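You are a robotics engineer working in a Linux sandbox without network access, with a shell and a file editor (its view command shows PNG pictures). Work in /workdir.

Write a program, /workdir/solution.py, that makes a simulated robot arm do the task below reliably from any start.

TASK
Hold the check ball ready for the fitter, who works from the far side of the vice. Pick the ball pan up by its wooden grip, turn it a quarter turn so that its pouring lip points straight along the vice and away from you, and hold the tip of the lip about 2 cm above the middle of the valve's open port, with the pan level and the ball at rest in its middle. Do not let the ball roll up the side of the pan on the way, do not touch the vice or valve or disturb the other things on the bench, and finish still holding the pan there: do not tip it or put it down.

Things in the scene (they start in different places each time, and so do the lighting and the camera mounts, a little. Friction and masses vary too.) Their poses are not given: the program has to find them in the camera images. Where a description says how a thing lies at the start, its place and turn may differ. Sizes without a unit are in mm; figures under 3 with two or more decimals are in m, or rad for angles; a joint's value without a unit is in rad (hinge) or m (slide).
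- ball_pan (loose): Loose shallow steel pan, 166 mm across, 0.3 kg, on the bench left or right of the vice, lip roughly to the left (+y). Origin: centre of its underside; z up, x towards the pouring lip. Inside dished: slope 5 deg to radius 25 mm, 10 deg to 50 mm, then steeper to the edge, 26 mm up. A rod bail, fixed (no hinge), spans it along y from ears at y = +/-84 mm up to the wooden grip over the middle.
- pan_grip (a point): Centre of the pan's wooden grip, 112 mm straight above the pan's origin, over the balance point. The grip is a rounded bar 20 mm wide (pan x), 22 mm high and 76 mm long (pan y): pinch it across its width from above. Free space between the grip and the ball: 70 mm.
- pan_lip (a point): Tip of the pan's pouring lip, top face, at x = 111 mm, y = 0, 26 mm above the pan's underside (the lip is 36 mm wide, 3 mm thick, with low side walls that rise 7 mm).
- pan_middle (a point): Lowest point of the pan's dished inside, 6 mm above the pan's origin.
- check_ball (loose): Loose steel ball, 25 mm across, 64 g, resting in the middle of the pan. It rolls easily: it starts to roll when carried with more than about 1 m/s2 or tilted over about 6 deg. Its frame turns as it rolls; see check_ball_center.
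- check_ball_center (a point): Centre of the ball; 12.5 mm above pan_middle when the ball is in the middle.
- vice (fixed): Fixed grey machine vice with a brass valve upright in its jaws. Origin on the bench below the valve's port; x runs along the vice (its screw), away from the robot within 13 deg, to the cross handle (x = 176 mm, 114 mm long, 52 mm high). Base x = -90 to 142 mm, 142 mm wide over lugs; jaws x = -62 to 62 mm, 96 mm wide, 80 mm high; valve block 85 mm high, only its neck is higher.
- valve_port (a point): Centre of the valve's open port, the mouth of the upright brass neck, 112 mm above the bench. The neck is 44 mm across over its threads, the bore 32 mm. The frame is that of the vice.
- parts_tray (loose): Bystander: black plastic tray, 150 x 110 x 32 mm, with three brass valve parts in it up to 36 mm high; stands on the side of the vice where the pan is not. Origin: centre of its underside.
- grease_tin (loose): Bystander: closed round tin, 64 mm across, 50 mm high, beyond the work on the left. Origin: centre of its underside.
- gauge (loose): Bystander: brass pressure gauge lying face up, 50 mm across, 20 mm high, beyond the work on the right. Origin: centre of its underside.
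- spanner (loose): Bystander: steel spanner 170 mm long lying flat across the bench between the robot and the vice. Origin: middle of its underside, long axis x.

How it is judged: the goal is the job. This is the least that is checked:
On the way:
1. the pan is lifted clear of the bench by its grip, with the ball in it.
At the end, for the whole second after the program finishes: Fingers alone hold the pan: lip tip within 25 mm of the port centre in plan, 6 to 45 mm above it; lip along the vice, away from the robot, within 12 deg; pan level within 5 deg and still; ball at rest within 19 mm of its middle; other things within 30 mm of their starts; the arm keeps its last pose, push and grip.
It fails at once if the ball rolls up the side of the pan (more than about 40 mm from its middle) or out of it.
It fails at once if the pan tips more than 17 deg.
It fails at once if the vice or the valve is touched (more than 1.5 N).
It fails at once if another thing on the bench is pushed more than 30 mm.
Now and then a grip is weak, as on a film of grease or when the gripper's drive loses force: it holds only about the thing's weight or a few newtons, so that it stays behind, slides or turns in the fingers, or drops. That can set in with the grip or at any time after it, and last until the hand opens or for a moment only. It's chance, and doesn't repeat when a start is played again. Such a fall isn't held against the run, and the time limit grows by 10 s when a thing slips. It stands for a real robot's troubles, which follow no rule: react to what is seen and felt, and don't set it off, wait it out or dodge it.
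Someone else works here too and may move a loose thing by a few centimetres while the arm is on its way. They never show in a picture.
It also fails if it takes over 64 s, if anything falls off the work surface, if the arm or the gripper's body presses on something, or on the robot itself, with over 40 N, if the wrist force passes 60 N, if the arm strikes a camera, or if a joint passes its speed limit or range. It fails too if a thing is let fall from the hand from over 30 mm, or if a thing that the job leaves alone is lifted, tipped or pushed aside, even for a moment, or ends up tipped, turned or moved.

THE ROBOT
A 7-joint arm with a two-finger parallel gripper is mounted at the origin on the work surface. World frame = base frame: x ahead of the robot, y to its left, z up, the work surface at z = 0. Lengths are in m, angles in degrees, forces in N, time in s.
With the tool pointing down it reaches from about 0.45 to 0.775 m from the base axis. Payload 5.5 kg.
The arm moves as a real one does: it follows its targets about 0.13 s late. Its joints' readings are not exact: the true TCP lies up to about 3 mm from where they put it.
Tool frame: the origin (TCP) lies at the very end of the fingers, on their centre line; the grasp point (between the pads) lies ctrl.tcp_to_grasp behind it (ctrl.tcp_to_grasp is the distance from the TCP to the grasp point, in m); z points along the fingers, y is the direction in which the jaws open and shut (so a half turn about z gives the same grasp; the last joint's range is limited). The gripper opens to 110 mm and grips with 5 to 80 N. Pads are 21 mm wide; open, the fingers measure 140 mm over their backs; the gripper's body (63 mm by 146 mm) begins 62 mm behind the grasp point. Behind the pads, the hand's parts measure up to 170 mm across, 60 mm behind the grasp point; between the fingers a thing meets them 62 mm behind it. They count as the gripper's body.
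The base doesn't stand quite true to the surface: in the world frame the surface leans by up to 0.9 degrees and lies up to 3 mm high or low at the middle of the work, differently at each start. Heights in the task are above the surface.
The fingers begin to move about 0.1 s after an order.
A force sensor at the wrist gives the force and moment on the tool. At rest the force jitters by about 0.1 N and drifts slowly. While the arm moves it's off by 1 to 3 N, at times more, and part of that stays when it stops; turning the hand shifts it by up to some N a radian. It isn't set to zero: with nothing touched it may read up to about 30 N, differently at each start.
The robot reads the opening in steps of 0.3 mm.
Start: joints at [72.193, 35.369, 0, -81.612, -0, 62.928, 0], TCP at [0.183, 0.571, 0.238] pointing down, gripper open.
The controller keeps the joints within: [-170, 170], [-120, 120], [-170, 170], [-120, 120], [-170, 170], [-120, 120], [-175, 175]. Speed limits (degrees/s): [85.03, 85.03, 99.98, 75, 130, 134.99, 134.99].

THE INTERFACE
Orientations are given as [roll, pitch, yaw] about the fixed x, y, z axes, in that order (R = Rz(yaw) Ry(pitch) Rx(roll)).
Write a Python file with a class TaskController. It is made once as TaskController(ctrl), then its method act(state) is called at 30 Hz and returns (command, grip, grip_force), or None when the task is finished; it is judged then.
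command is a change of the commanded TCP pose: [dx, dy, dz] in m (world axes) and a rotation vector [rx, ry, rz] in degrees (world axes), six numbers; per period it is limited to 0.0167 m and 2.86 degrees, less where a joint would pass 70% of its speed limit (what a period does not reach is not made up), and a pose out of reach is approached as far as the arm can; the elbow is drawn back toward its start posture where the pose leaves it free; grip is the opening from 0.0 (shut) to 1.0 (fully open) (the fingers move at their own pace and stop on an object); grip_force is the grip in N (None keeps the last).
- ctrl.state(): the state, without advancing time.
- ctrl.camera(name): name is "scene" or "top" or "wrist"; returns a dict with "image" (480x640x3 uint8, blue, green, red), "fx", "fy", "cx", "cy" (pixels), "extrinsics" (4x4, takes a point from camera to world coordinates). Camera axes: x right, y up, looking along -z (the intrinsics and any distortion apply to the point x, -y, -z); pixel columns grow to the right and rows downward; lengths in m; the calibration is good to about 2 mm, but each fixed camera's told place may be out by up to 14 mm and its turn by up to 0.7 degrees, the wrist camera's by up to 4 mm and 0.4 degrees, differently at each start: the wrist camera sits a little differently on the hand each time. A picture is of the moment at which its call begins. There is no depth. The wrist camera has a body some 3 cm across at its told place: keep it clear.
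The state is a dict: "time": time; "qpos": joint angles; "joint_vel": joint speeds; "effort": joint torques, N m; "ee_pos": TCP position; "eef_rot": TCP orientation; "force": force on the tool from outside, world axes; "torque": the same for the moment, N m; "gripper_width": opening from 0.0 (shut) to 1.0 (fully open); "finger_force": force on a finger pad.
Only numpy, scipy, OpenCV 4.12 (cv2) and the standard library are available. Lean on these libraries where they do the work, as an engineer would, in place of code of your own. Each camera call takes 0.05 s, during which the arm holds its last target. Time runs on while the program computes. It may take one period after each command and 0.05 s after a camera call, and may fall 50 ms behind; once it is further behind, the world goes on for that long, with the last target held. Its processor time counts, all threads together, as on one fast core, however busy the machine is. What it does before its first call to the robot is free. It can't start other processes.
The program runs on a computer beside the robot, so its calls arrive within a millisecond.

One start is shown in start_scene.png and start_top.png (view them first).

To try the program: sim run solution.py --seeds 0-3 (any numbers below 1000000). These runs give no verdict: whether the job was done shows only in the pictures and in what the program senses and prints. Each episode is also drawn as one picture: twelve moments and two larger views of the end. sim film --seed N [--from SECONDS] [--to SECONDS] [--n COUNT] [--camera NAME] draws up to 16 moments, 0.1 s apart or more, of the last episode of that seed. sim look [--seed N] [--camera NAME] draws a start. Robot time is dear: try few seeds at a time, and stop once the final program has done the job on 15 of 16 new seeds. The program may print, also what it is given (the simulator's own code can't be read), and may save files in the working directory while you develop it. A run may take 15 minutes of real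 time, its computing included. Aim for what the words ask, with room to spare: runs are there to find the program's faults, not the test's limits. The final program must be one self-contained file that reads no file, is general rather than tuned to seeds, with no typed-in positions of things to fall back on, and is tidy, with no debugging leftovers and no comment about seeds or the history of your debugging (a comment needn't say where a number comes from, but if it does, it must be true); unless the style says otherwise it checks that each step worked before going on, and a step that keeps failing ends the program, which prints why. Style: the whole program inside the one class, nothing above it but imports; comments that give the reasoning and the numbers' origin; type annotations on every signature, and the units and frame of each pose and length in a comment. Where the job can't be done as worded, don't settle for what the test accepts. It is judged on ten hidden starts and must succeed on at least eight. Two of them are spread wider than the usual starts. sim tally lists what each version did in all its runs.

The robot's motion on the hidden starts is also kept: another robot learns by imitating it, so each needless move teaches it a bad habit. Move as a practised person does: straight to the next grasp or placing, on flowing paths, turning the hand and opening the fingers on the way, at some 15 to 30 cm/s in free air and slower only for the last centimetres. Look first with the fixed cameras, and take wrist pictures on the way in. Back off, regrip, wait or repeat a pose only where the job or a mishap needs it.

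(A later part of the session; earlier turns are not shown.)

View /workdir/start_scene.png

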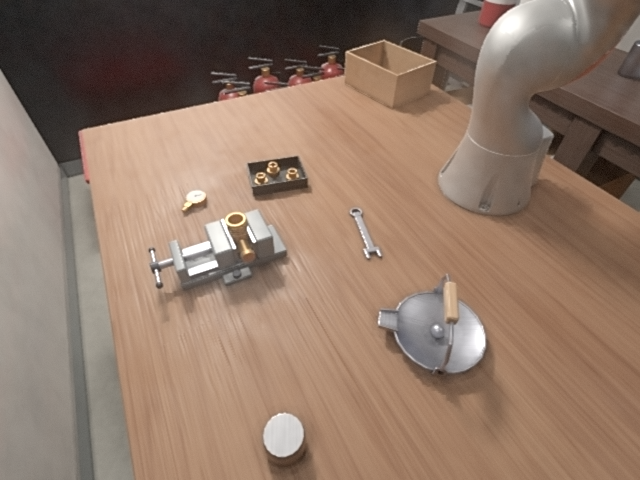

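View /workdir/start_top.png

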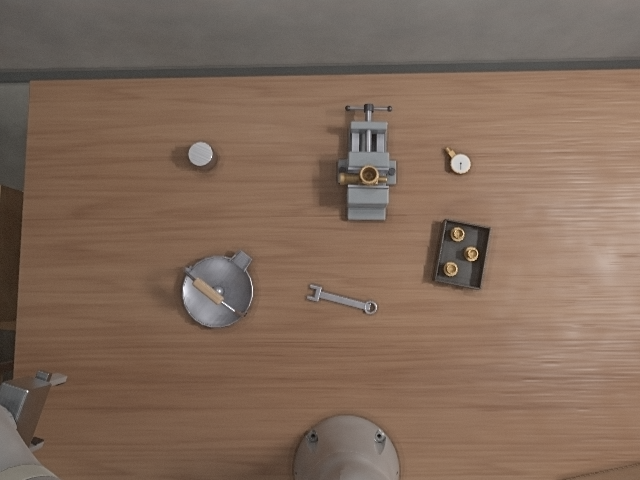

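```bash
cd /workdir; cat > solution.py <<'E'
from collections.abc import Generator, Sequence
from typing import Any

import cv2
import numpy as np
from scipy.optimize import least_squares
from scipy.spatial.transform import Rotation


class TaskController:
    """Picks the ball pan up by its grip and holds its lip over the valve's port.

    The top camera finds pan and vice to within about 3 cm. Wrist pictures taken on the way
    refine both by fitting their known outlines, and watch the pan in the fingers.

    Lengths are in m and angles in rad unless a name or comment says otherwise. A "pose" is a
    4x4 matrix from a thing's own frame to the world frame. A "station" is a pose of the TCP as
    [radius from the base axis, azimuth, height, tool yaw, outward lean], world frame: paths
    that are straight in these run round the base and so stay within the arm's reach.
    """

    # One period's output: (pose change, opening 0..1, grip force in N).
    Command = tuple[list[float], float, float]
    # A picture: the camera's dict, with the entries that look() adds.
    View = dict[str, Any]

    # Sizes from the task text.
    GRIP = np.array([0.0, 0.0, 0.112])  # centre of the grip, pan frame
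    LIP = np.array([0.111, 0.0, 0.026])  # tip of the lip, pan frame
    PORT = np.array([0.0, 0.0, 0.112])  # centre of the port, vice frame
    RIM_RADIUS = 0.083
    GRIP_WIDTH = 0.020
    FULL_OPENING = 0.110
    LIP_GAP = 0.020  # lip tip above the port

    # Timing from the task text, s.
    PERIOD = 1 / 30
    CAMERA_HOLD = 0.05
    ARM_LAG = 0.13
    LOOK_EVERY = 0.3  # s; often enough to catch a slide, seldom enough for a smooth path

    FREE_SPEED = 0.29  # m/s, empty hand
    FREE_ACCEL = 0.55  # m/s2, empty hand
    CARRY_SPEED = 0.24  # m/s
    CARRY_ACCEL = 0.38  # m/s2; the ball leaves its 5 deg seat at g tan 5 deg = 0.86
    TURN_SPEED = np.radians(66.0)  # rad/s, of the controller's 86 deg/s
    # Largest change of a station in a period, so that the controller never cuts a command
    # short (it allows 2.86 deg, and 70 % of each joint's speed limit).
    STEP_LIMIT = np.array([0.007, np.radians(1.7), 0.012, np.radians(2.7), np.radians(0.5)])

    APPROACH_OPENING = 0.064  # 22 mm of room on each side of the grip
    GRIP_FORCE = 40.0  # N; about ten times the pan's weight, so it cannot swing in the pads
    HOVER = 0.050  # TCP above its grasping height: the fingertips clear the grip by 26 mm
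    CARRY_CLEARANCE = 0.018  # over the final height: the pan's underside then clears the neck
    SLIP_LIMIT = 0.006  # slide in the pads; beyond it too little of the 22 mm bar is held
    ATTEMPTS = 4

    # The elbow's 120 deg stop keeps the wrist 0.410 from the shoulder (links of 0.42 and 0.40,
    # which reproduce the start pose of the task text); 3 mm are kept in hand.
    SHOULDER_HEIGHT = 0.360
    WRIST_TO_TCP = 0.283
    MIN_SPAN = 0.413
    MAX_LEAN = np.radians(3.0)  # well inside the ball's 5 deg seat

    class Failure(Exception):
        """A step cannot be made to work; the message says why."""

    def __init__(self, ctrl: Any) -> None:
        self.ctrl = ctrl
        self.state: dict[str, Any] = {}
        self.script = self.run()
        self.opening = self.FULL_OPENING  # ordered gap between the pads
        self.next_look = 0.0  # time at which the next wrist picture is due

        # The plan is a sum of overlapping strokes (start time, duration, ramp time, change of
        # station), so that a correction blends into the motion under way.
        self.strokes: list[tuple[float, float, float, np.ndarray]] = []
        self.goal = np.zeros(5)  # station at which all strokes end
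        self.sent = np.zeros(5)  # station last commanded

        self.told_mount = np.eye(4)  # wrist camera in the tool frame, as told
        self.mount = np.eye(4)  # the same, corrected from the look of the fingers
        self.pan = np.eye(4)  # pose of the pan when last seen
        self.vice = np.eye(4)  # pose of the vice
        self.held = np.eye(4)  # pan in the tool frame while it is gripped
        self.gripped = np.eye(4)  # the same at the moment of gripping

        self.pan_outline = self.make_pan_outline()
        self.vice_outline = self.make_vice_outline()
        self.pad_outline = self.make_pad_outline()

    def act(self, state: dict[str, Any]) -> Command | None:
        self.state = state
        try:
            return next(self.script, None)
        except self.Failure as reason:
            print(f"Stopped: {reason}")
            return None

    # ------------------------------------------------------------------ the job

    def run(self) -> Generator[Command, None, None]:
        """The whole job; a grip that fails is opened and taken again."""
        self.goal = self.measured_station()
        self.sent = self.goal.copy()
        self.calibrate_wrist_camera()
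        top = self.look("top")
        self.vice = self.survey_vice(top)
        self.pan = self.survey_pan(top)

        for _ in range(self.ATTEMPTS):
            yield from self.reach_for_grip()
            pick_up = self.goal.copy()
            if (yield from self.close_fingers()) and (yield from self.carry_to_port()):
                return
            yield from self.let_go(pick_up)
        raise self.Failure(f"the pan did not stay in the fingers in {self.ATTEMPTS} grips")

    def reach_for_grip(self) -> Generator[Command, None, None]:
        """Brings the open fingers round the grip in one sweep, following the pan by eye."""
        self.opening = self.APPROACH_OPENING
        target = self.grasp_station(self.choose_grasp_yaw())
        hover = np.array([0.0, 0.0, self.HOVER, 0.0, 0.0])
        arrival = self.sweep(target, self.FREE_SPEED, self.FREE_ACCEL)
        # The hand sinks to the hover height during the last second of the sweep.
        sinking_time = max(0.6, 1.1 * np.sqrt(abs(self.goal[2] - target[2] - self.HOVER) / 0.09))
        self.stroke(target + hover - self.goal, sinking_time, start=arrival - 0.8)
        commit_from = self.plan_end() - 0.5
        deadline = self.plan_end() + 5.0
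        committed, seen_at = False, -np.inf

        while not (committed and self.now() > self.plan_end()):
            if self.now() > deadline:
                raise self.Failure("the wrist camera gets no steady sight of the pan")
            view = yield from self.tick(watch=self.pan_in_sight())
            if view is not None and self.track_pan(view):
                seen_at = self.now()
                shift = self.grasp_station(target[3]) - target
                size = self.path_length(shift)
                if committed and size > 0.012:
                    # The pan has been moved under the fingers: back to the hover height.
                    self.stroke(hover, 0.6)
                    committed = False
                if size > 0.001 or abs(shift[3]) > np.radians(1.0):
                    self.correct(shift, self.FREE_ACCEL)
                    target = target + shift
            # The fingers pass the top of the grip 0.45 s into the last stroke, so that is
            # when they must be lined up with a fresh sighting.
            left = (self.goal - self.planned(self.now() + 0.45)) * [1, 1, 0, 1, 0]
            lined_up = self.path_length(left) < 0.004 and abs(left[3]) < np.radians(3.0)
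            fresh = self.now() - seen_at < self.LOOK_EVERY + 0.1
            if not committed and self.now() >= commit_from and lined_up and fresh:
                self.stroke(-hover, 0.85)
                committed = True

    def close_fingers(self) -> Generator[Command, None, bool]:
        """Pinches the grip. True if the pads bear on something of the grip's width."""
        # The fingers meet the grip at 6 cm/s each, which does not jolt the ball.
        while self.opening > 0.0:
            self.opening = max(0.0, self.opening - 0.12 * self.PERIOD)
            yield from self.tick()
        deadline = self.now() + 0.5
        while not self.pinching() and self.now() < deadline:
            yield from self.tick()
        if not self.pinching():
            print("The fingers do not bear on the grip.")
            return False
        view = self.look("wrist")
        self.track_pan(view)
        self.gripped = self.held = np.linalg.inv(view["tool"]) @ self.pan
        return True

    def carry_to_port(self) -> Generator[Command, None, bool]:
        """Lifts, turns and presents the pan in one arc. False if it slips on the way."""
        floor = self.goal[2]
        target = self.present_station()
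        clearance = np.array([0.0, 0.0, self.CARRY_CLEARANCE, 0.0, 0.0])
        self.stroke((target + clearance - self.goal) * [0, 0, 1, 0, 0], 1.3)
        self.next_look = self.now() + 0.4

        # The swing starts once the pan is seen to have come up with the hand. It gathers way
        # so gently that the pan is above the vice's jaws before it has gone 1 cm.
        while True:
            view = yield from self.tick(watch=True)
            if not self.still_held(view):
                return False
            if view is not None and view["tool"][2, 3] - floor > self.SLIP_LIMIT + 0.002:
                break
            if self.now() > self.plan_end() + 1.0:
                raise self.Failure("the arm does not lift the pan")
        arrival = self.sweep(target, self.CARRY_SPEED, self.CARRY_ACCEL)
        deadline = arrival + 6.0
        lowered, seen_at = False, -np.inf

        while self.now() < deadline:
            view = yield from self.tick(watch=True)
            if not self.still_held(view):
                return False
            if view is not None and self.track_vice(view):
                seen_at = self.now()
                at_rest = lowered and self.now() > self.plan_end() + 2 * self.ARM_LAG
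                shift = self.present_station() - target
                # Near the end only an error that the fitter would notice is worth a move.
                tolerance = 0.004 if lowered and self.now() > arrival - 0.3 else 0.0015
                if self.path_length(shift) > tolerance or abs(shift[3]) > np.radians(1.5):
                    self.correct(shift, 0.5 * self.CARRY_ACCEL)
                    target = target + shift
                elif at_rest and self.confirm_arrival(view):
                    return True
            if not lowered and self.now() > arrival - 0.7 and np.isfinite(seen_at):
                self.stroke(-clearance, 0.8)
                lowered = True
        raise self.Failure("the lip could not be confirmed over the port; the pan is still held")

    def confirm_arrival(self, view: View) -> bool:
        """Checks that the resting arm is where it was sent, and reports the result."""
        miss = self.goal - self.measured_station()
        miss[3] = self.wrap(miss[3])
        miss[4] = 0.0
        if self.path_length(miss) > 0.002 or abs(miss[3]) > np.radians(1.0):
            # The controller has dropped part of a command: make it up.
            self.sent = self.sent - miss
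            self.goal = self.goal - miss
            self.correct(miss, 0.5 * self.CARRY_ACCEL)
            return False
        pan = np.linalg.inv(self.vice) @ view["tool"] @ self.held  # vice frame
        lip = 1000 * (self.transform(pan, self.LIP) - self.PORT)  # mm from the port
        print(f"Holding: lip {np.hypot(lip[0], lip[1]):.0f} mm from the port's axis and "
              f"{lip[2]:.0f} mm above it, {np.degrees(self.yaw_of(pan)):.1f} deg off the vice, "
              f"pan {np.degrees(self.tilt_of(pan)):.1f} deg off level.")
        if self.goal[4] > np.radians(0.5):
            print("The vice is inside the arm's reach for a level pan, so the pan leans a little.")
        return True

    def still_held(self, view: View | None) -> bool:
        """Follows the pan in the fingers by feel, and by eye if there is a picture."""
        if not self.pinching():
            print("The grip has gone slack.")
            return False
        if view is None:
            return True
        pose, support = self.fit(view, view["tool"] @ self.held, self.pan_outline,
                                 [0.003, 0.003, 0.006, 0.02, 0.02, 0.02], (14, 5, 2.5))
        if support < 0.3:
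            print("The pan is no longer where the fingers took it.")
            return False
        self.held = np.linalg.inv(view["tool"]) @ pose
        moved = np.linalg.inv(self.gripped) @ self.held  # pan frame
        slide = np.linalg.norm(self.transform(moved, self.GRIP) - self.GRIP)
        if slide > self.SLIP_LIMIT or self.tilt_of(moved) > np.radians(4.0):
            print(f"The pan has slipped {1000 * slide:.0f} mm in the fingers.")
            return False
        return True

    def let_go(self, pick_up: np.ndarray) -> Generator[Command, None, None]:
        """After a failed grip: sets the pan back if it still hangs on, opens, and finds it."""
        raise self.Failure("todo")
        yield

    def pinching(self) -> bool:
        gap = self.state["gripper_width"] * self.FULL_OPENING
        return abs(gap - self.GRIP_WIDTH) < 0.004 and self.state["finger_force"] > 0.4 * self.GRIP_FORCE

    # ------------------------------------------------------------------ where the hand goes

    def choose_grasp_yaw(self) -> float:
        """Of the two ways to pinch the grip, the quicker one that joint 7 can see through."""
        turn = self.wrap(self.yaw_of(self.pan) - self.yaw_of(self.vice))
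        options = []
        # With the tool pointing down, joint 7 is near (azimuth - tool yaw - 180 deg), so the
        # hand can end across the vice at a yaw of -90 or -270 deg.
        for across in (-0.5 * np.pi, -1.5 * np.pi):
            for way_round in (turn, turn - np.copysign(2 * np.pi, turn)):
                yaw = self.yaw_of(self.vice) + across + way_round
                joint_7 = np.arctan2(self.pan[1, 3], self.pan[0, 3]) - yaw - np.pi
                # 25 deg short of its stop, since the elbow's swing takes up some of the range.
                if abs(joint_7) < np.radians(150.0):
                    options.append((abs(yaw - self.goal[3]) + 2 * abs(way_round), yaw))
        return min(options)[1]

    def grasp_station(self, near_yaw: float) -> np.ndarray:
        """Station with the pads centred on the grip and the jaws across it."""
        x, y, z = self.transform(self.pan, self.GRIP)
        yaw = near_yaw + self.wrap(2 * (self.yaw_of(self.pan) + np.pi / 2 - near_yaw)) / 2
        return np.array([np.hypot(x, y), np.arctan2(y, x), z - self.ctrl.tcp_to_grasp, yaw, 0.0])

    def present_station(self) -> np.ndarray:
        """Station that puts the lip of the pan, as it is now held, over the port."""
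        lip = self.transform(self.held, self.LIP)  # tool frame
        wanted = self.transform(self.vice, self.PORT) + [0.0, 0.0, self.LIP_GAP]  # world frame
        # The tool is upside down, so the pan's yaw in it counts backwards. Of the yaws a full
        # turn apart, the one that keeps joint 7 near its middle is meant.
        yaw = -np.pi + self.wrap(self.yaw_of(self.vice) + self.yaw_of(self.held) + np.pi)
        azimuth = np.arctan2(wanted[1], wanted[0])
        # A vice very near the base would fold the elbow past its stop. Leaning the hand
        # outwards about the lip gains 7 mm a degree; it is used only as far as needed.
        for lean in np.linspace(0.0, self.MAX_LEAN, 31):
            turn = self.orientation(np.array([0.0, azimuth, 0.0, yaw, lean]))
            x, y, z = wanted - turn.apply(lip)
            wrist = [x, y, z - self.SHOULDER_HEIGHT] + turn.apply([0.0, 0.0, -self.WRIST_TO_TCP])
            lacking = self.MIN_SPAN - np.linalg.norm(wrist)
            if lacking <= 0.0:
                break
        return np.array([np.hypot(x, y) + max(lacking, 0.0), np.arctan2(y, x), z, yaw, lean])

    # ------------------------------------------------------------------ motion

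    def now(self) -> float:
        return self.ctrl.state()["time"]

    def stroke(self, change: np.ndarray, duration: float, ramp: float | None = None,
               start: float = 0.0) -> None:
        """Adds a smooth change of station to the plan, from `start` (s) or from now."""
        self.strokes.append((max(start, self.now()), duration, ramp or duration / 2, change))
        self.goal = self.goal + change

    def sweep(self, target: np.ndarray, speed: float, accel: float) -> float:
        """Plans the level part of a move to a station; returns the time of arrival."""
        change = (target - self.goal) * [1, 1, 0, 1, 1]
        length = self.path_length(change, max(target[0], self.goal[0]))
        # `cruise` is the time the move would take at its top speed. A ramp's steepest
        # acceleration is 1.5 times its mean.
        cruise = max(length / speed, abs(change[3]) / self.TURN_SPEED,
                     abs(change[3] - change[1]) / self.TURN_SPEED,
                     np.sqrt(1.5 * length / accel), 0.2)
        ramp = min(cruise, max(1.5 * length / cruise / accel, 0.7))
        self.stroke(change, cruise + ramp, ramp)
        return self.now() + cruise + ramp

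    def correct(self, shift: np.ndarray, accel: float) -> None:
        """Blends a small change of station in without passing `accel` (m/s2)."""
        self.stroke(shift, max(0.35, np.sqrt(6 * self.path_length(shift) / accel),
                               2 * abs(shift[3]) / self.TURN_SPEED))

    def planned(self, time: float) -> np.ndarray:
        """Station that the plan gives for a time."""
        station = self.goal.copy()
        for start, duration, ramp, change in self.strokes:
            if time < start + duration:
                # Speed rises and falls along smoothsteps; `run` is their integral.
                since = np.array([time - start, time - start - duration + ramp])
                u = np.clip(since / ramp, 0.0, 1.0)
                run = ramp * (u**3 - u**4 / 2) + np.maximum(since - ramp, 0.0)
                station -= change * (1.0 - (run[0] - run[1]) / (duration - ramp))
        return station

    def plan_end(self) -> float:
        return max((start + duration for start, duration, _, _ in self.strokes), default=0.0)

    def halt(self, braking_time: float) -> None:
        """Drops the plan and brakes smoothly from the present speed."""
        now = self.now()
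        here = self.planned(now)
        speed = (self.planned(now + 0.01) - here) / 0.01
        # Braking is the second half of a stroke whose top speed is the present one.
        self.strokes = [(now - braking_time, 2 * braking_time, braking_time, speed * braking_time)]
        self.goal = here + speed * braking_time / 2

    def tick(self, watch: bool = False) -> Generator[Command, None, View | None]:
        """Sends one period of the plan. With `watch`, returns a wrist picture when one is due."""
        time = self.now() + self.PERIOD
        look = watch and time >= self.next_look
        # The target stands still during a camera call; leading by half of that time
        # beforehand keeps the arm's speed nearly even.
        step = self.planned(time + (self.CAMERA_HOLD / 2 if look else 0.0)) - self.sent
        load = max(np.max(np.abs(step) / self.STEP_LIMIT), self.path_length(step) / 0.016,
                   abs(step[3] - step[1]) / self.STEP_LIMIT[3], 1.0)
        before, self.sent = self.sent, self.sent + step / load
        move = self.position(self.sent) - self.position(before)
        turn = (self.orientation(self.sent) * self.orientation(before).inv()).as_rotvec(degrees=True)
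        yield [*move, *turn], self.opening / self.FULL_OPENING, self.GRIP_FORCE
        if not look:
            return None
        self.next_look = time + self.LOOK_EVERY
        return self.look("wrist")

    def measured_station(self) -> np.ndarray:
        """Station of the real TCP, taken as upright, with its yaw in (-360, 0] deg."""
        x, y, z = self.state["ee_pos"]
        yaw = -np.pi + self.wrap(np.radians(self.state["eef_rot"][2]) + np.pi)
        return np.array([np.hypot(x, y), np.arctan2(y, x), z, yaw, 0.0])

    def path_length(self, change: np.ndarray, radius: float | None = None) -> float:
        """Distance the TCP covers in a change of station."""
        return float(np.linalg.norm([change[0], change[1] * (radius or self.sent[0]), change[2]]))

    @staticmethod
    def position(station: np.ndarray) -> np.ndarray:
        radius, azimuth, height = station[:3]
        return np.array([radius * np.cos(azimuth), radius * np.sin(azimuth), height])

    @staticmethod
    def orientation(station: np.ndarray) -> Rotation:
        _, azimuth, _, yaw, lean = station
        leaning = Rotation.from_rotvec([-lean * np.sin(azimuth), lean * np.cos(azimuth), 0.0])
        return leaning * Rotation.from_euler("xyz", [np.pi, 0.0, yaw])

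    # ------------------------------------------------------------------ finding things

    def look(self, name: str) -> View:
        """Takes a picture and adds the maps that the searches work on."""
        view = dict(self.ctrl.camera(name))
        blue, _, red = cv2.split(view["image"].astype(np.float32))
        # Bench, grip and brass are reddish and steel is neutral. "warmth" is about 0.2 on wood
        # and 0 on steel in any light. "contrast" is near 0 on wood and high on steel, and
        # being linear it does not shift a blurred edge.
        view["warmth"] = (red - blue) / (red + blue + 10.0)
        view["contrast"] = blue - 0.62 * red
        view["clear"] = np.ones(red.shape, np.float32)  # 0 where something is in the way
        if name == "wrist":
            view["tool"] = view["extrinsics"] @ np.linalg.inv(self.told_mount)
            view["extrinsics"] = view["tool"] @ self.mount
            inner = self.state["gripper_width"] * self.FULL_OPENING / 2
            # Tool frame: the two fingers, 15 mm thick, and the end of the gripper's body.
            for sides in ([inner, inner + 0.017], [-inner, -inner - 0.017]):
                self.mask(view, view["tool"], self.grid([-0.011, 0.011], sides, [0.0, -0.075]))
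            self.mask(view, view["tool"], self.grid([-0.021, 0.05], [-0.1, 0.1], [-0.074]))
        return view

    def calibrate_wrist_camera(self) -> None:
        """Corrects the camera's told place on the hand from where the open pads appear."""
        tool = np.eye(4)
        tool[:3, :3] = Rotation.from_euler("xyz", self.state["eef_rot"], degrees=True).as_matrix()
        tool[:3, 3] = self.state["ee_pos"]
        view = dict(self.ctrl.camera("wrist"))
        self.told_mount = self.mount = np.linalg.inv(tool) @ view["extrinsics"]
        view["contrast"] = -view["image"][..., 2].astype(np.float32)  # black pads, red bench
        view["clear"] = np.ones_like(view["contrast"])
        seen, support = self.fit(view, tool, self.pad_outline, [0.004] * 3 + [1e-5] * 3, (14, 5, 2.5))
        # The told place is good to 4 mm and 0.4 deg; a larger correction is a false match.
        if support > 0.6 and np.linalg.norm(seen[:3, 3] - tool[:3, 3]) < 0.008:
            self.mount = np.linalg.inv(seen) @ view["extrinsics"]

    def survey_pan(self, view: View) -> np.ndarray:
        """Pose of the pan from a fixed camera: a grey disc on wood, then its lip and grip."""
        # World frame: all of the bench that the arm can reach, in 3 mm cells at rim height.
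        cells = self.grid(np.arange(0.15, 0.93, 0.003), np.arange(-0.69, 0.69, 0.003), [self.LIP[2]])[:, :, 0]
        plan = self.sample(np.clip(view["warmth"], 0.03, 0.15), self.project(view, cells))
        span = np.arange(-34, 35) * 0.003
        wood = np.hypot(*np.meshgrid(span, span)) > self.RIM_RADIUS
        score = cv2.matchTemplate(plan, wood.astype(np.float32), cv2.TM_CCOEFF_NORMED)
        i, j = np.unravel_index(score.argmax(), score.shape)
        pose = self.flat_pose(*cells[i + 34, j + 34, :2], 0.0)
        pose = self.scan(view, pose, self.pan_outline, [0.0], np.radians(np.arange(-180, 180, 2)))
        pose, support = self.fit(view, pose, self.pan_outline, [0.01, 0.01, 1e-4, 1e-5, 1e-5, 0.1], (3, 2))
        if score.max() < 0.6 or support < 0.4:
            raise self.Failure("the pan is not to be seen standing on the bench")
        return pose

    def survey_vice(self, view: View) -> np.ndarray:
        """Pose of the vice from the top camera: a grey bar with a brass band across it."""
        # World frame, 3 mm cells at about the height of the jaws.
        cells = self.grid(np.arange(0.27, 1.02, 0.003), np.arange(-0.42, 0.42, 0.003), [0.07])[:, :, 0]
        plan = self.sample(np.clip(view["warmth"], 0.0, 0.2), self.project(view, cells))
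        patch = self.grid(np.arange(-40, 66) * 0.003, np.arange(-28, 29) * 0.003, [0.0])[:, :, 0]
        matches = []
        for yaw in np.radians(np.arange(-24, 25, 3)):
            x, y, _ = np.moveaxis(self.transform(self.flat_pose(0.0, 0.0, -yaw), patch), -1, 0)
            body = (x > -0.095) & (x < 0.14) & (np.abs(y) < 0.048)  # vice frame
            valve = (np.abs(x) < 0.014) | (np.hypot(x, y) < 0.022)
            score = cv2.matchTemplate(plan, (~body | valve).astype(np.float32), cv2.TM_CCOEFF_NORMED)
            i, j = np.unravel_index(score.argmax(), score.shape)
            matches.append((score.max(), *cells[i + 40, j + 28, :2], yaw))
        score, x, y, yaw = max(matches)
        if score < 0.55:
            raise self.Failure("the top camera does not show the vice")
        return self.flat_pose(x, y, yaw)

    def pan_in_sight(self) -> bool:
        """Whether the hand is near enough for the wrist camera to take in the pan."""
        return bool(np.linalg.norm(self.state["ee_pos"][:2] - self.pan[:2, 3]) < 0.13)

    def track_pan(self, view: View) -> bool:
        """Updates the standing pan's pose from a wrist picture; False if it is not made out."""
        # 7 cm covers the top camera's error together with a push by someone else.
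        pose = self.scan(view, self.pan, self.pan_outline, np.arange(-0.072, 0.073, 0.006), [0.0], 0.005)
        pose = self.scan(view, pose, self.pan_outline, [-0.003, 0.0, 0.003], np.radians(np.arange(-45, 46, 3)))
        # The pan stands flat, so its tilt is left at zero.
        pose = self.flat_pose(*pose[:2, 3], self.yaw_of(pose), pose[2, 3])
        pose, support = self.fit(view, pose, self.pan_outline, [0.01, 0.01, 0.006, 0.004, 0.004, 0.1], (9, 4, 2.5))
        self.debug = (pose, support)
        if support < 0.55:
            return False
        self.pan = pose
        return True

    def track_vice(self, view: View) -> bool:
        """Updates the vice's pose from a wrist picture taken past the held pan."""
        pan = view["tool"] @ self.held
        self.mask(view, pan, self.arc(self.RIM_RADIUS + 0.002, self.LIP[2], 0, 360)[:, :3])
        self.mask(view, pan, self.grid([0.07, 0.113], [-0.022, 0.022], [0.023, 0.033]))
        # 4 cm covers the top camera's error.
        pose = self.scan(view, self.vice, self.vice_outline, np.arange(-0.039, 0.04, 0.003), [0.0])
        pose, support = self.fit(view, pose, self.vice_outline, [0.01, 0.01, 0.003, 1e-4, 1e-4, 0.03], (6, 3, 2.5))
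        self.debug = (pose, support)
        if support < 0.35:
            return False
        self.vice = pose
        return True

    # ------------------------------------------------------------------ outlines

    # An outline has one row per point: [x, y, z, direction along the edge (3), rule], in the
    # thing's own frame. Seen by the camera, the side of higher "contrast" lies to the left of
    # the direction. Rule 1 marks an edge that shows only when its left side faces the camera,
    # -1 only when its right side does, 0 always.

    @staticmethod
    def line(start: Sequence[float], end: Sequence[float], count: int, rule: int = 0) -> np.ndarray:
        along = np.subtract(end, start) / np.linalg.norm(np.subtract(end, start))
        return np.hstack([np.linspace(start, end, count), np.tile([*along, rule], (count, 1))])

    @staticmethod
    def arc(radius: float, height: float, start: float, end: float, rule: int = 0,
            step: float = 5.0) -> np.ndarray:
        """Points on a level circle about the z axis; its angles are in degrees."""
        sense = np.sign(end - start)
        angle = np.radians(np.arange(start, end + sense / 2, sense * step))
        cos, sin, one = np.cos(angle), np.sin(angle), np.ones_like(angle)
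        return np.column_stack([radius * cos, radius * sin, height * one,
                                -sense * sin, sense * cos, 0 * one, rule * one])

    def make_pan_outline(self) -> np.ndarray:
        """Rim (less the ears), lip and the long sides of the grip; pan frame."""
        rim = [self.arc(self.RIM_RADIUS, 0.026, start, end) for start, end in ((22, 77), (102, 258), (283, 338))]
        # The taper of the lip's walls was measured in wrist pictures.
        lip = [self.line([0.087, -0.0228, 0.03], [0.108, -0.0196, 0.03], 7),
               self.line([0.111, -0.013, 0.026], [0.111, 0.013, 0.026], 7),
               self.line([0.108, 0.0196, 0.03], [0.087, 0.0228, 0.03], 7)]
        grip = [self.line([0.01, 0.03, 0.117], [0.01, -0.03, 0.117], 12),
                self.line([-0.01, -0.03, 0.117], [-0.01, 0.03, 0.117], 12)]
        return np.vstack(rim + lip + grip)

    def make_vice_outline(self) -> np.ndarray:
        """Top edges of the jaws, and the mouth of the neck against them; vice frame."""
        edges = [self.arc(0.021, self.PORT[2], 360, 8, rule=-1, step=8.0),
                 self.line([0.0615, -0.042, 0.079], [0.0615, 0.042, 0.079], 12)]
        for near, far in ((0.029, 0.058), (-0.058, -0.031)):
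            edges += [self.line([near, -0.0475, 0.079], [far, -0.0475, 0.079], 9),
                      self.line([far, 0.0475, 0.079], [near, 0.0475, 0.079], 9)]
        return np.vstack(edges)

    def make_pad_outline(self) -> np.ndarray:
        """The edges of the fully open pads that stand against the bench; tool frame."""
        y = self.FULL_OPENING / 2
        return np.vstack([self.line([-0.008, y, 0.0], [0.008, y, 0.0], 10),
                          self.line([0.0105, y, -0.002], [0.0105, y, -0.016], 10),
                          self.line([0.008, -y, 0.0], [-0.008, -y, 0.0], 10),
                          self.line([0.0105, -y, -0.016], [0.0105, -y, -0.002], 10)])

    def showing(self, view: View, pose: np.ndarray, outline: np.ndarray) -> np.ndarray:
        """The rows of an outline that their rule lets this camera see."""
        camera = self.transform(np.linalg.inv(pose), view["extrinsics"][:3, 3])  # thing's frame
        left = np.cross([0.0, 0.0, 1.0], outline[:, 3:6])
        return outline[outline[:, 6] * np.sum(left * (camera - outline[:, :3]), axis=1) >= 0.0]

    def scan(self, view: View, pose: np.ndarray, outline: np.ndarray, shifts: Sequence[float],
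             turns: Sequence[float], straddle: float = 0.003) -> np.ndarray:
        """Coarse search: the level shift and turn of a pose that best puts steel on one side of
        its outline and wood or brass on the other, `straddle` from the edge."""
        outline = self.showing(view, pose, outline)
        left = straddle * np.cross([0.0, 0.0, 1.0], outline[:, 3:6])
        pairs = np.stack([outline[:, :3] + left, outline[:, :3] - left])
        turned = [pose @ self.flat_pose(0.0, 0.0, turn) for turn in turns]
        offsets = self.grid(shifts, shifts, [0.0]).reshape(-1, 3)  # world frame
        points = np.stack([self.transform(each, pairs) for each in turned])[:, None] + offsets[:, None, None]
        pixels = self.project(view, points.reshape(-1, len(outline), 3))
        shape = (len(turned), len(offsets), 2, -1)
        warmth = np.clip(self.sample(view["warmth"], pixels), 0.02, 0.16).reshape(shape)
        clear = self.sample(view["clear"], pixels).reshape(shape).min(axis=2)
        score = np.sum((warmth[:, :, 1] - warmth[:, :, 0]) * clear, axis=-1)
        turn, offset = np.unravel_index(score.argmax(), score.shape)
        turned[turn][:3, 3] += offsets[offset]
        return turned[turn]

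    def fit(self, view: View, pose: np.ndarray, outline: np.ndarray, leeway: Sequence[float],
            reaches: Sequence[float]) -> tuple[np.ndarray, float]:
        """Fine search: pulls an outline onto the picture's edges.

        `leeway` is how far the pose may be off (x, y, z and the turns about them, thing's
        frame); `reaches` says how many pixels each round searches. Returns the pose and the
        share of the outline that lies on an edge.
        """
        outline = self.showing(view, pose, outline)

        def moved(change: np.ndarray) -> np.ndarray:
            delta = np.eye(4)
            delta[:3, 3] = change[:3] * leeway[:3]
            delta[:3, :3] = cv2.Rodrigues(change[3:] * leeway[3:])[0]
            return pose @ delta

        def pixels(change: np.ndarray, ahead: float = 0.0) -> np.ndarray:
            return self.project(view, self.transform(moved(change), outline[:, :3] + ahead * outline[:, 3:6]))

        def misfit(change: np.ndarray) -> np.ndarray:
            return np.concatenate([np.sum((pixels(change) - edge) * right, axis=1)[found], change])

        change = np.zeros(6)
        for reach in reaches:
            here = pixels(change)
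            along = pixels(change, 0.001) - here
            right = along[:, ::-1] * [-1, 1] / np.linalg.norm(along, axis=1, keepdims=True)
            offsets = np.arange(-reach - 1, reach + 1.1, 0.25)
            across = here[:, None] + offsets[:, None] * right[:, None]
            profile, clear = self.sample(view["contrast"], across), self.sample(view["clear"], across)
            drop = (profile[:, :-8] - profile[:, 8:]) * clear[:, :-8] * clear[:, 8:]  # over 2 px
            best = drop.argmax(axis=1)
            # Noise and wood grain drop by less than 8 grey levels.
            found = (drop.max(axis=1) > 8.0) & (best > 0) & (best < drop.shape[1] - 1)
            edge = here + offsets[best + 4, None] * right
            change = least_squares(misfit, change, loss="cauchy", f_scale=reach / 3, max_nfev=6).x
        self.debug2 = (edge[found], pixels(change), misfit(change))
        return moved(change), float(np.sum(np.abs(misfit(change)[:-6]) < 1.5) / len(outline))

    # ------------------------------------------------------------------ geometry

    def mask(self, view: View, pose: np.ndarray, corners: np.ndarray) -> None:
        """Marks a convex body (corners in the frame of `pose`) as blocking the view."""
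        hull = cv2.convexHull(self.project(view, self.transform(pose, corners.reshape(-1, 3))).astype(np.int32))
        cv2.fillConvexPoly(view["clear"], hull, 0.0)
        cv2.polylines(view["clear"], [hull], True, 0.0, 3)

    @staticmethod
    def project(view: View, points: np.ndarray) -> np.ndarray:
        """Pixel (column, row) of world points."""
        seen = (points - view["extrinsics"][:3, 3]) @ view["extrinsics"][:3, :3]
        depth = np.maximum(-seen[..., 2:], 0.01)
        return seen[..., :2] / depth * [view["fx"], -view["fy"]] + [view["cx"], view["cy"]]

    @staticmethod
    def sample(image: np.ndarray, pixels: np.ndarray) -> np.ndarray:
        """Image values at a table of pixels; 0 outside the picture."""
        return cv2.remap(image, pixels.astype(np.float32), None, cv2.INTER_LINEAR)

    @staticmethod
    def grid(xs: Sequence[float], ys: Sequence[float], zs: Sequence[float]) -> np.ndarray:
        return np.stack(np.meshgrid(xs, ys, zs, indexing="ij"), axis=-1)

    @staticmethod
    def transform(pose: np.ndarray, points: np.ndarray) -> np.ndarray:
        return points @ pose[:3, :3].T + pose[:3, 3]

    @staticmethod
    def flat_pose(x: float, y: float, yaw: float, z: float = 0.0) -> np.ndarray:
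        cos, sin = np.cos(yaw), np.sin(yaw)
        return np.array([[cos, -sin, 0, x], [sin, cos, 0, y], [0, 0, 1, z], [0, 0, 0, 1]])

    @staticmethod
    def yaw_of(pose: np.ndarray) -> float:
        return float(np.arctan2(pose[1, 0], pose[0, 0]))

    @staticmethod
    def tilt_of(pose: np.ndarray) -> float:
        return float(np.arccos(min(pose[2, 2], 1.0)))

    @staticmethod
    def wrap(angle: float) -> float:
        return (angle + np.pi) % (2 * np.pi) - np.pi
E
cat > off.py <<'E'
import pickle,glob,time,cv2,numpy as np
from solution import TaskController as TC, Rotation
np.set_printoptions(precision=1,suppress=True,linewidth=200)
class C:
    tcp_to_grasp=.0125
    def camera(s,n): return s.cam
def ps(P): return np.r_[P[:3,3]*1e3,Rotation.from_matrix(P[:3,:3]).as_euler('xyz',degrees=True)]
def draw(im,T,k=2):
    im=cv2.resize(im,None,fx=k,fy=k,interpolation=cv2.INTER_CUBIC)
    for u in T.debug2[1]: cv2.circle(im,((u+.5)*k-.5).round().astype(int),1,(255,0,0),-1)
    for u in T.debug2[0]: cv2.circle(im,((u+.5)*k-.5).round().astype(int),1,(0,255,0),-1)
    return im
if __name__=='__main__':
    d=pickle.load(open(sorted(glob.glob('data/s_*'))[0],'rb')); c=C(); T=TC(c); T.state=d['state']; o=[]
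    for s in range(16):
        c.cam=dict(d['wrist'],image=cv2.imread(f'looks/wr_{s}.png')); t=time.time(); T.calibrate_wrist_camera()
        print(s,(T.mount-T.told_mount)[:3,3]*1e3,len(T.debug2[0]),T.debug2[2][:-6].std().round(2),round(time.time()-t,3)); o.append(draw(c.cam['image'],T)[540:800,160:1120])
    cv2.imwrite('z.png',np.vstack([np.hstack(o[i:i+2]) for i in range(0,8,2)]))
    o=[]
    for f,pan,vice in zip(sorted(glob.glob('data/p_*')),((.483,-.305,1.5),(.411,.268,2.356)),((.653,-.077,-.21),(.47,-.071,-.21))):
        log,pics=pickle.load(open(f,'rb')); T.state,c.cam=pics[0]; T.calibrate_wrist_camera()
        for st,cam in pics[1:]:
            T.state,c.cam=st,cam; T.pan=T.flat_pose(*pan); T.vice=T.flat_pose(*vice); t=time.time()
            v=T.look('wrist'); ok=T.track_pan(v); print('pan',ok,ps(T.debug[0]),round(T.debug[1],2),T.debug2[2][:-6].std().round(2),round(time.time()-t,3))
            if cam is pics[-2][1] or cam is pics[-6][1]: o.append(draw(cam['image'],T)[:800,200:1000])
            T.held=T.flat_pose(1,1,0,.5); t=time.time(); ok=T.track_vice(v); print('                 vice',ok,ps(T.debug[0]),round(T.debug[1],2),round(time.time()-t,3))
            if cam is pics[-1][1]: o.append(draw(cam['image'],T)[:800,:800])
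    cv2.imwrite('m.png',np.vstack([np.hstack(o[i:i+3]) for i in (0,3)]))
E
OMP_NUM_THREADS=1 python3 off.py
```

View /workdir/m.png

View /workdir/z.png

```text
0 [0. 0. 0.] 13 0.79 0.047
1 [0. 0. 0.] 4 0.22 0.04
2 [0. 0. 0.] 5 0.44 0.041
3 [0. 0. 0.] 15 1.12 0.045
4 [0. 0. 0.] 13 1.25 0.04
5 [0. 0. 0.] 18 1.44 0.03
6 [0. 0. 0.] 10 1.32 0.026
7 [0. 0. 0.] 8 1.28 0.025
8 [0. 0. 0.] 10 0.96 0.023
9 [0. 0. 0.] 1 0.0 0.034
10 [0. 0. 0.] 4 0.6 0.039
11 [0. 0. 0.] 8 0.2 0.038
12 [0. 0. 0.] 4 1.06 0.039
13 [0. 0. 0.] 5 1.5 0.037
14 [0. 0. 0.] 14 1.26 0.04
15 [0. 0. 0.] 3 0.63 0.033
pan False [ 408.  -380.     0.     0.     0.    40.9] 0.0 nan 0.042
                 vice False [ 614. -116.    0.    0.    0.  -12.] 0.0 0.028
pan False [ 408.  -380.     0.     0.     0.    40.9] 0.0 nan 0.042
                 vice False [ 614. -116.    0.    0.    0.  -12.] 0.0 0.027
pan False [ 408.  -380.     0.     0.     0.    40.9] 0.0 nan 0.057
                 vice False [ 614. -116.    0.    0.    0.  -12.] 0.0 0.019
pan False [ 408.  -380.     0.     0.     0.    40.9] 0.0 nan 0.038
                 vice False [648.9 -79.3  -3.4   0.   -0.  -11.8] 0.3 0.035
pan False [ 478.4 -305.9   -2.5   -0.    -0.    89.5] 0.26 0.91 0.058
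                 vice True [644.9 -74.3   1.7   0.    0.  -12.6] 0.63 0.04
pan True [ 477.4 -304.7    2.2    0.     1.4   88.8] 0.68 0.81 0.067
                 vice True [645.2 -71.1  -7.1  -0.    0.  -12.3] 0.56 0.05
pan True [ 477.6 -304.7    3.6    0.1   -0.8   88.1] 0.89 0.86 0.078
                 vice False [644.5 -74.8   0.1  -0.    0.  -12.1] 0.11 0.051
pan True [ 477.5 -304.7    3.6    0.1   -0.9   88.1] 0.97 0.74 0.075
                 vice False [644.6 -74.1   0.2  -0.   -0.  -11.2] 0.13 0.049
pan True [ 477.4 -304.8    2.7    0.1   -0.9   88. ] 0.88 0.82 0.061
                 vice False [644.5 -74.6   0.2  -0.    0.  -12.1] 0.1 0.037
pan True [ 476.9 -304.8    0.4    2.7   -1.1   89. ] 0.77 0.78 0.066
                 vice False [ 614.3 -111.6    0.1   -0.     0.   -12.4] 0.08 0.04
pan False [ 477.8 -305.2  -11.5   -0.     0.    87.2] 0.17 0.2 0.051
                 vice True [652.8 -71.4  -6.3   0.   -0.  -11.9] 0.73 0.037
pan False [422.1 272.7  -0.   -0.    0.  135. ] 0.11 0.6 0.073
                 vice False [ 431. -110.    0.    0.    0.  -12.] 0.0 0.022
pan False [424.8 271.7   0.5  -0.    0.  121.4] 0.13 0.65 0.072
                 vice False [ 431. -110.    0.    0.    0.  -12.] 0.0 0.024
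pan False [424.7 271.7  -1.2  -0.   -2.2 134.8] 0.35 0.75 0.073
                 vice False [ 431. -110.    0.    0.    0.  -12.] 0.0 0.024
pan True [426.7 269.1   0.5   0.1   0.  135.5] 0.58 0.84 0.064
                 vice False [ 431. -110.    0.    0.    0.  -12.] 0.0 0.018
pan True [427.3 266.9  -1.6   0.1   2.2 136. ] 0.65 0.79 0.051
                 vice False [ 431. -110.    0.    0.    0.  -12.] 0.0 0.018
pan True [427.2 266.8  -0.8   0.    1.  135.8] 0.95 0.62 0.055
                 vice False [482. -32.   0.   0.   0. -12.] 0.0 0.025
pan True [427.2 266.9  -1.5   0.    0.7 135.7] 0.95 0.64 0.068
                 vice False [472.7 -66.4   0.1   0.    0.  -12. ] 0.04 0.042
pan True [427.1 267.2  -1.5   0.    0.7 135.6] 0.95 0.69 0.063
                 vice False [452.3 -63.3   0.1   0.    0.  -11.8] 0.06 0.038
pan True [426.7 267.4  -2.4   0.    0.6 135.8] 0.96 0.75 0.062
                 vice False [ 431. -110.    0.    0.    0.  -12.] 0.0 0.023
pan True [426.1 266.6  -4.5   0.    0.8 135.6] 0.8 0.95 0.054
                 vice False [ 431. -110.    0.    0.    0.  -12.] 0.0 0.019
pan False [336. 193.   0.   0.   0.  90.] 0.0 nan 0.035
                 vice True [478.1 -67.9  -0.2  -0.    0.  -13.7] 0.66 0.037
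numpy/_core/_methods.py:222: RuntimeWarning: Degrees of freedom <= 0 for slice
  ret = _var(a, axis=axis, dtype=dtype, out=out, ddof=ddof,
numpy/_core/_methods.py:180: RuntimeWarning: invalid value encountered in divide
  arrmean = um.true_divide(arrmean, div, out=arrmean,
numpy/_core/_methods.py:214: RuntimeWarning: invalid value encountered in scalar divide
  ret = ret.dtype.type(ret / rcount)
```

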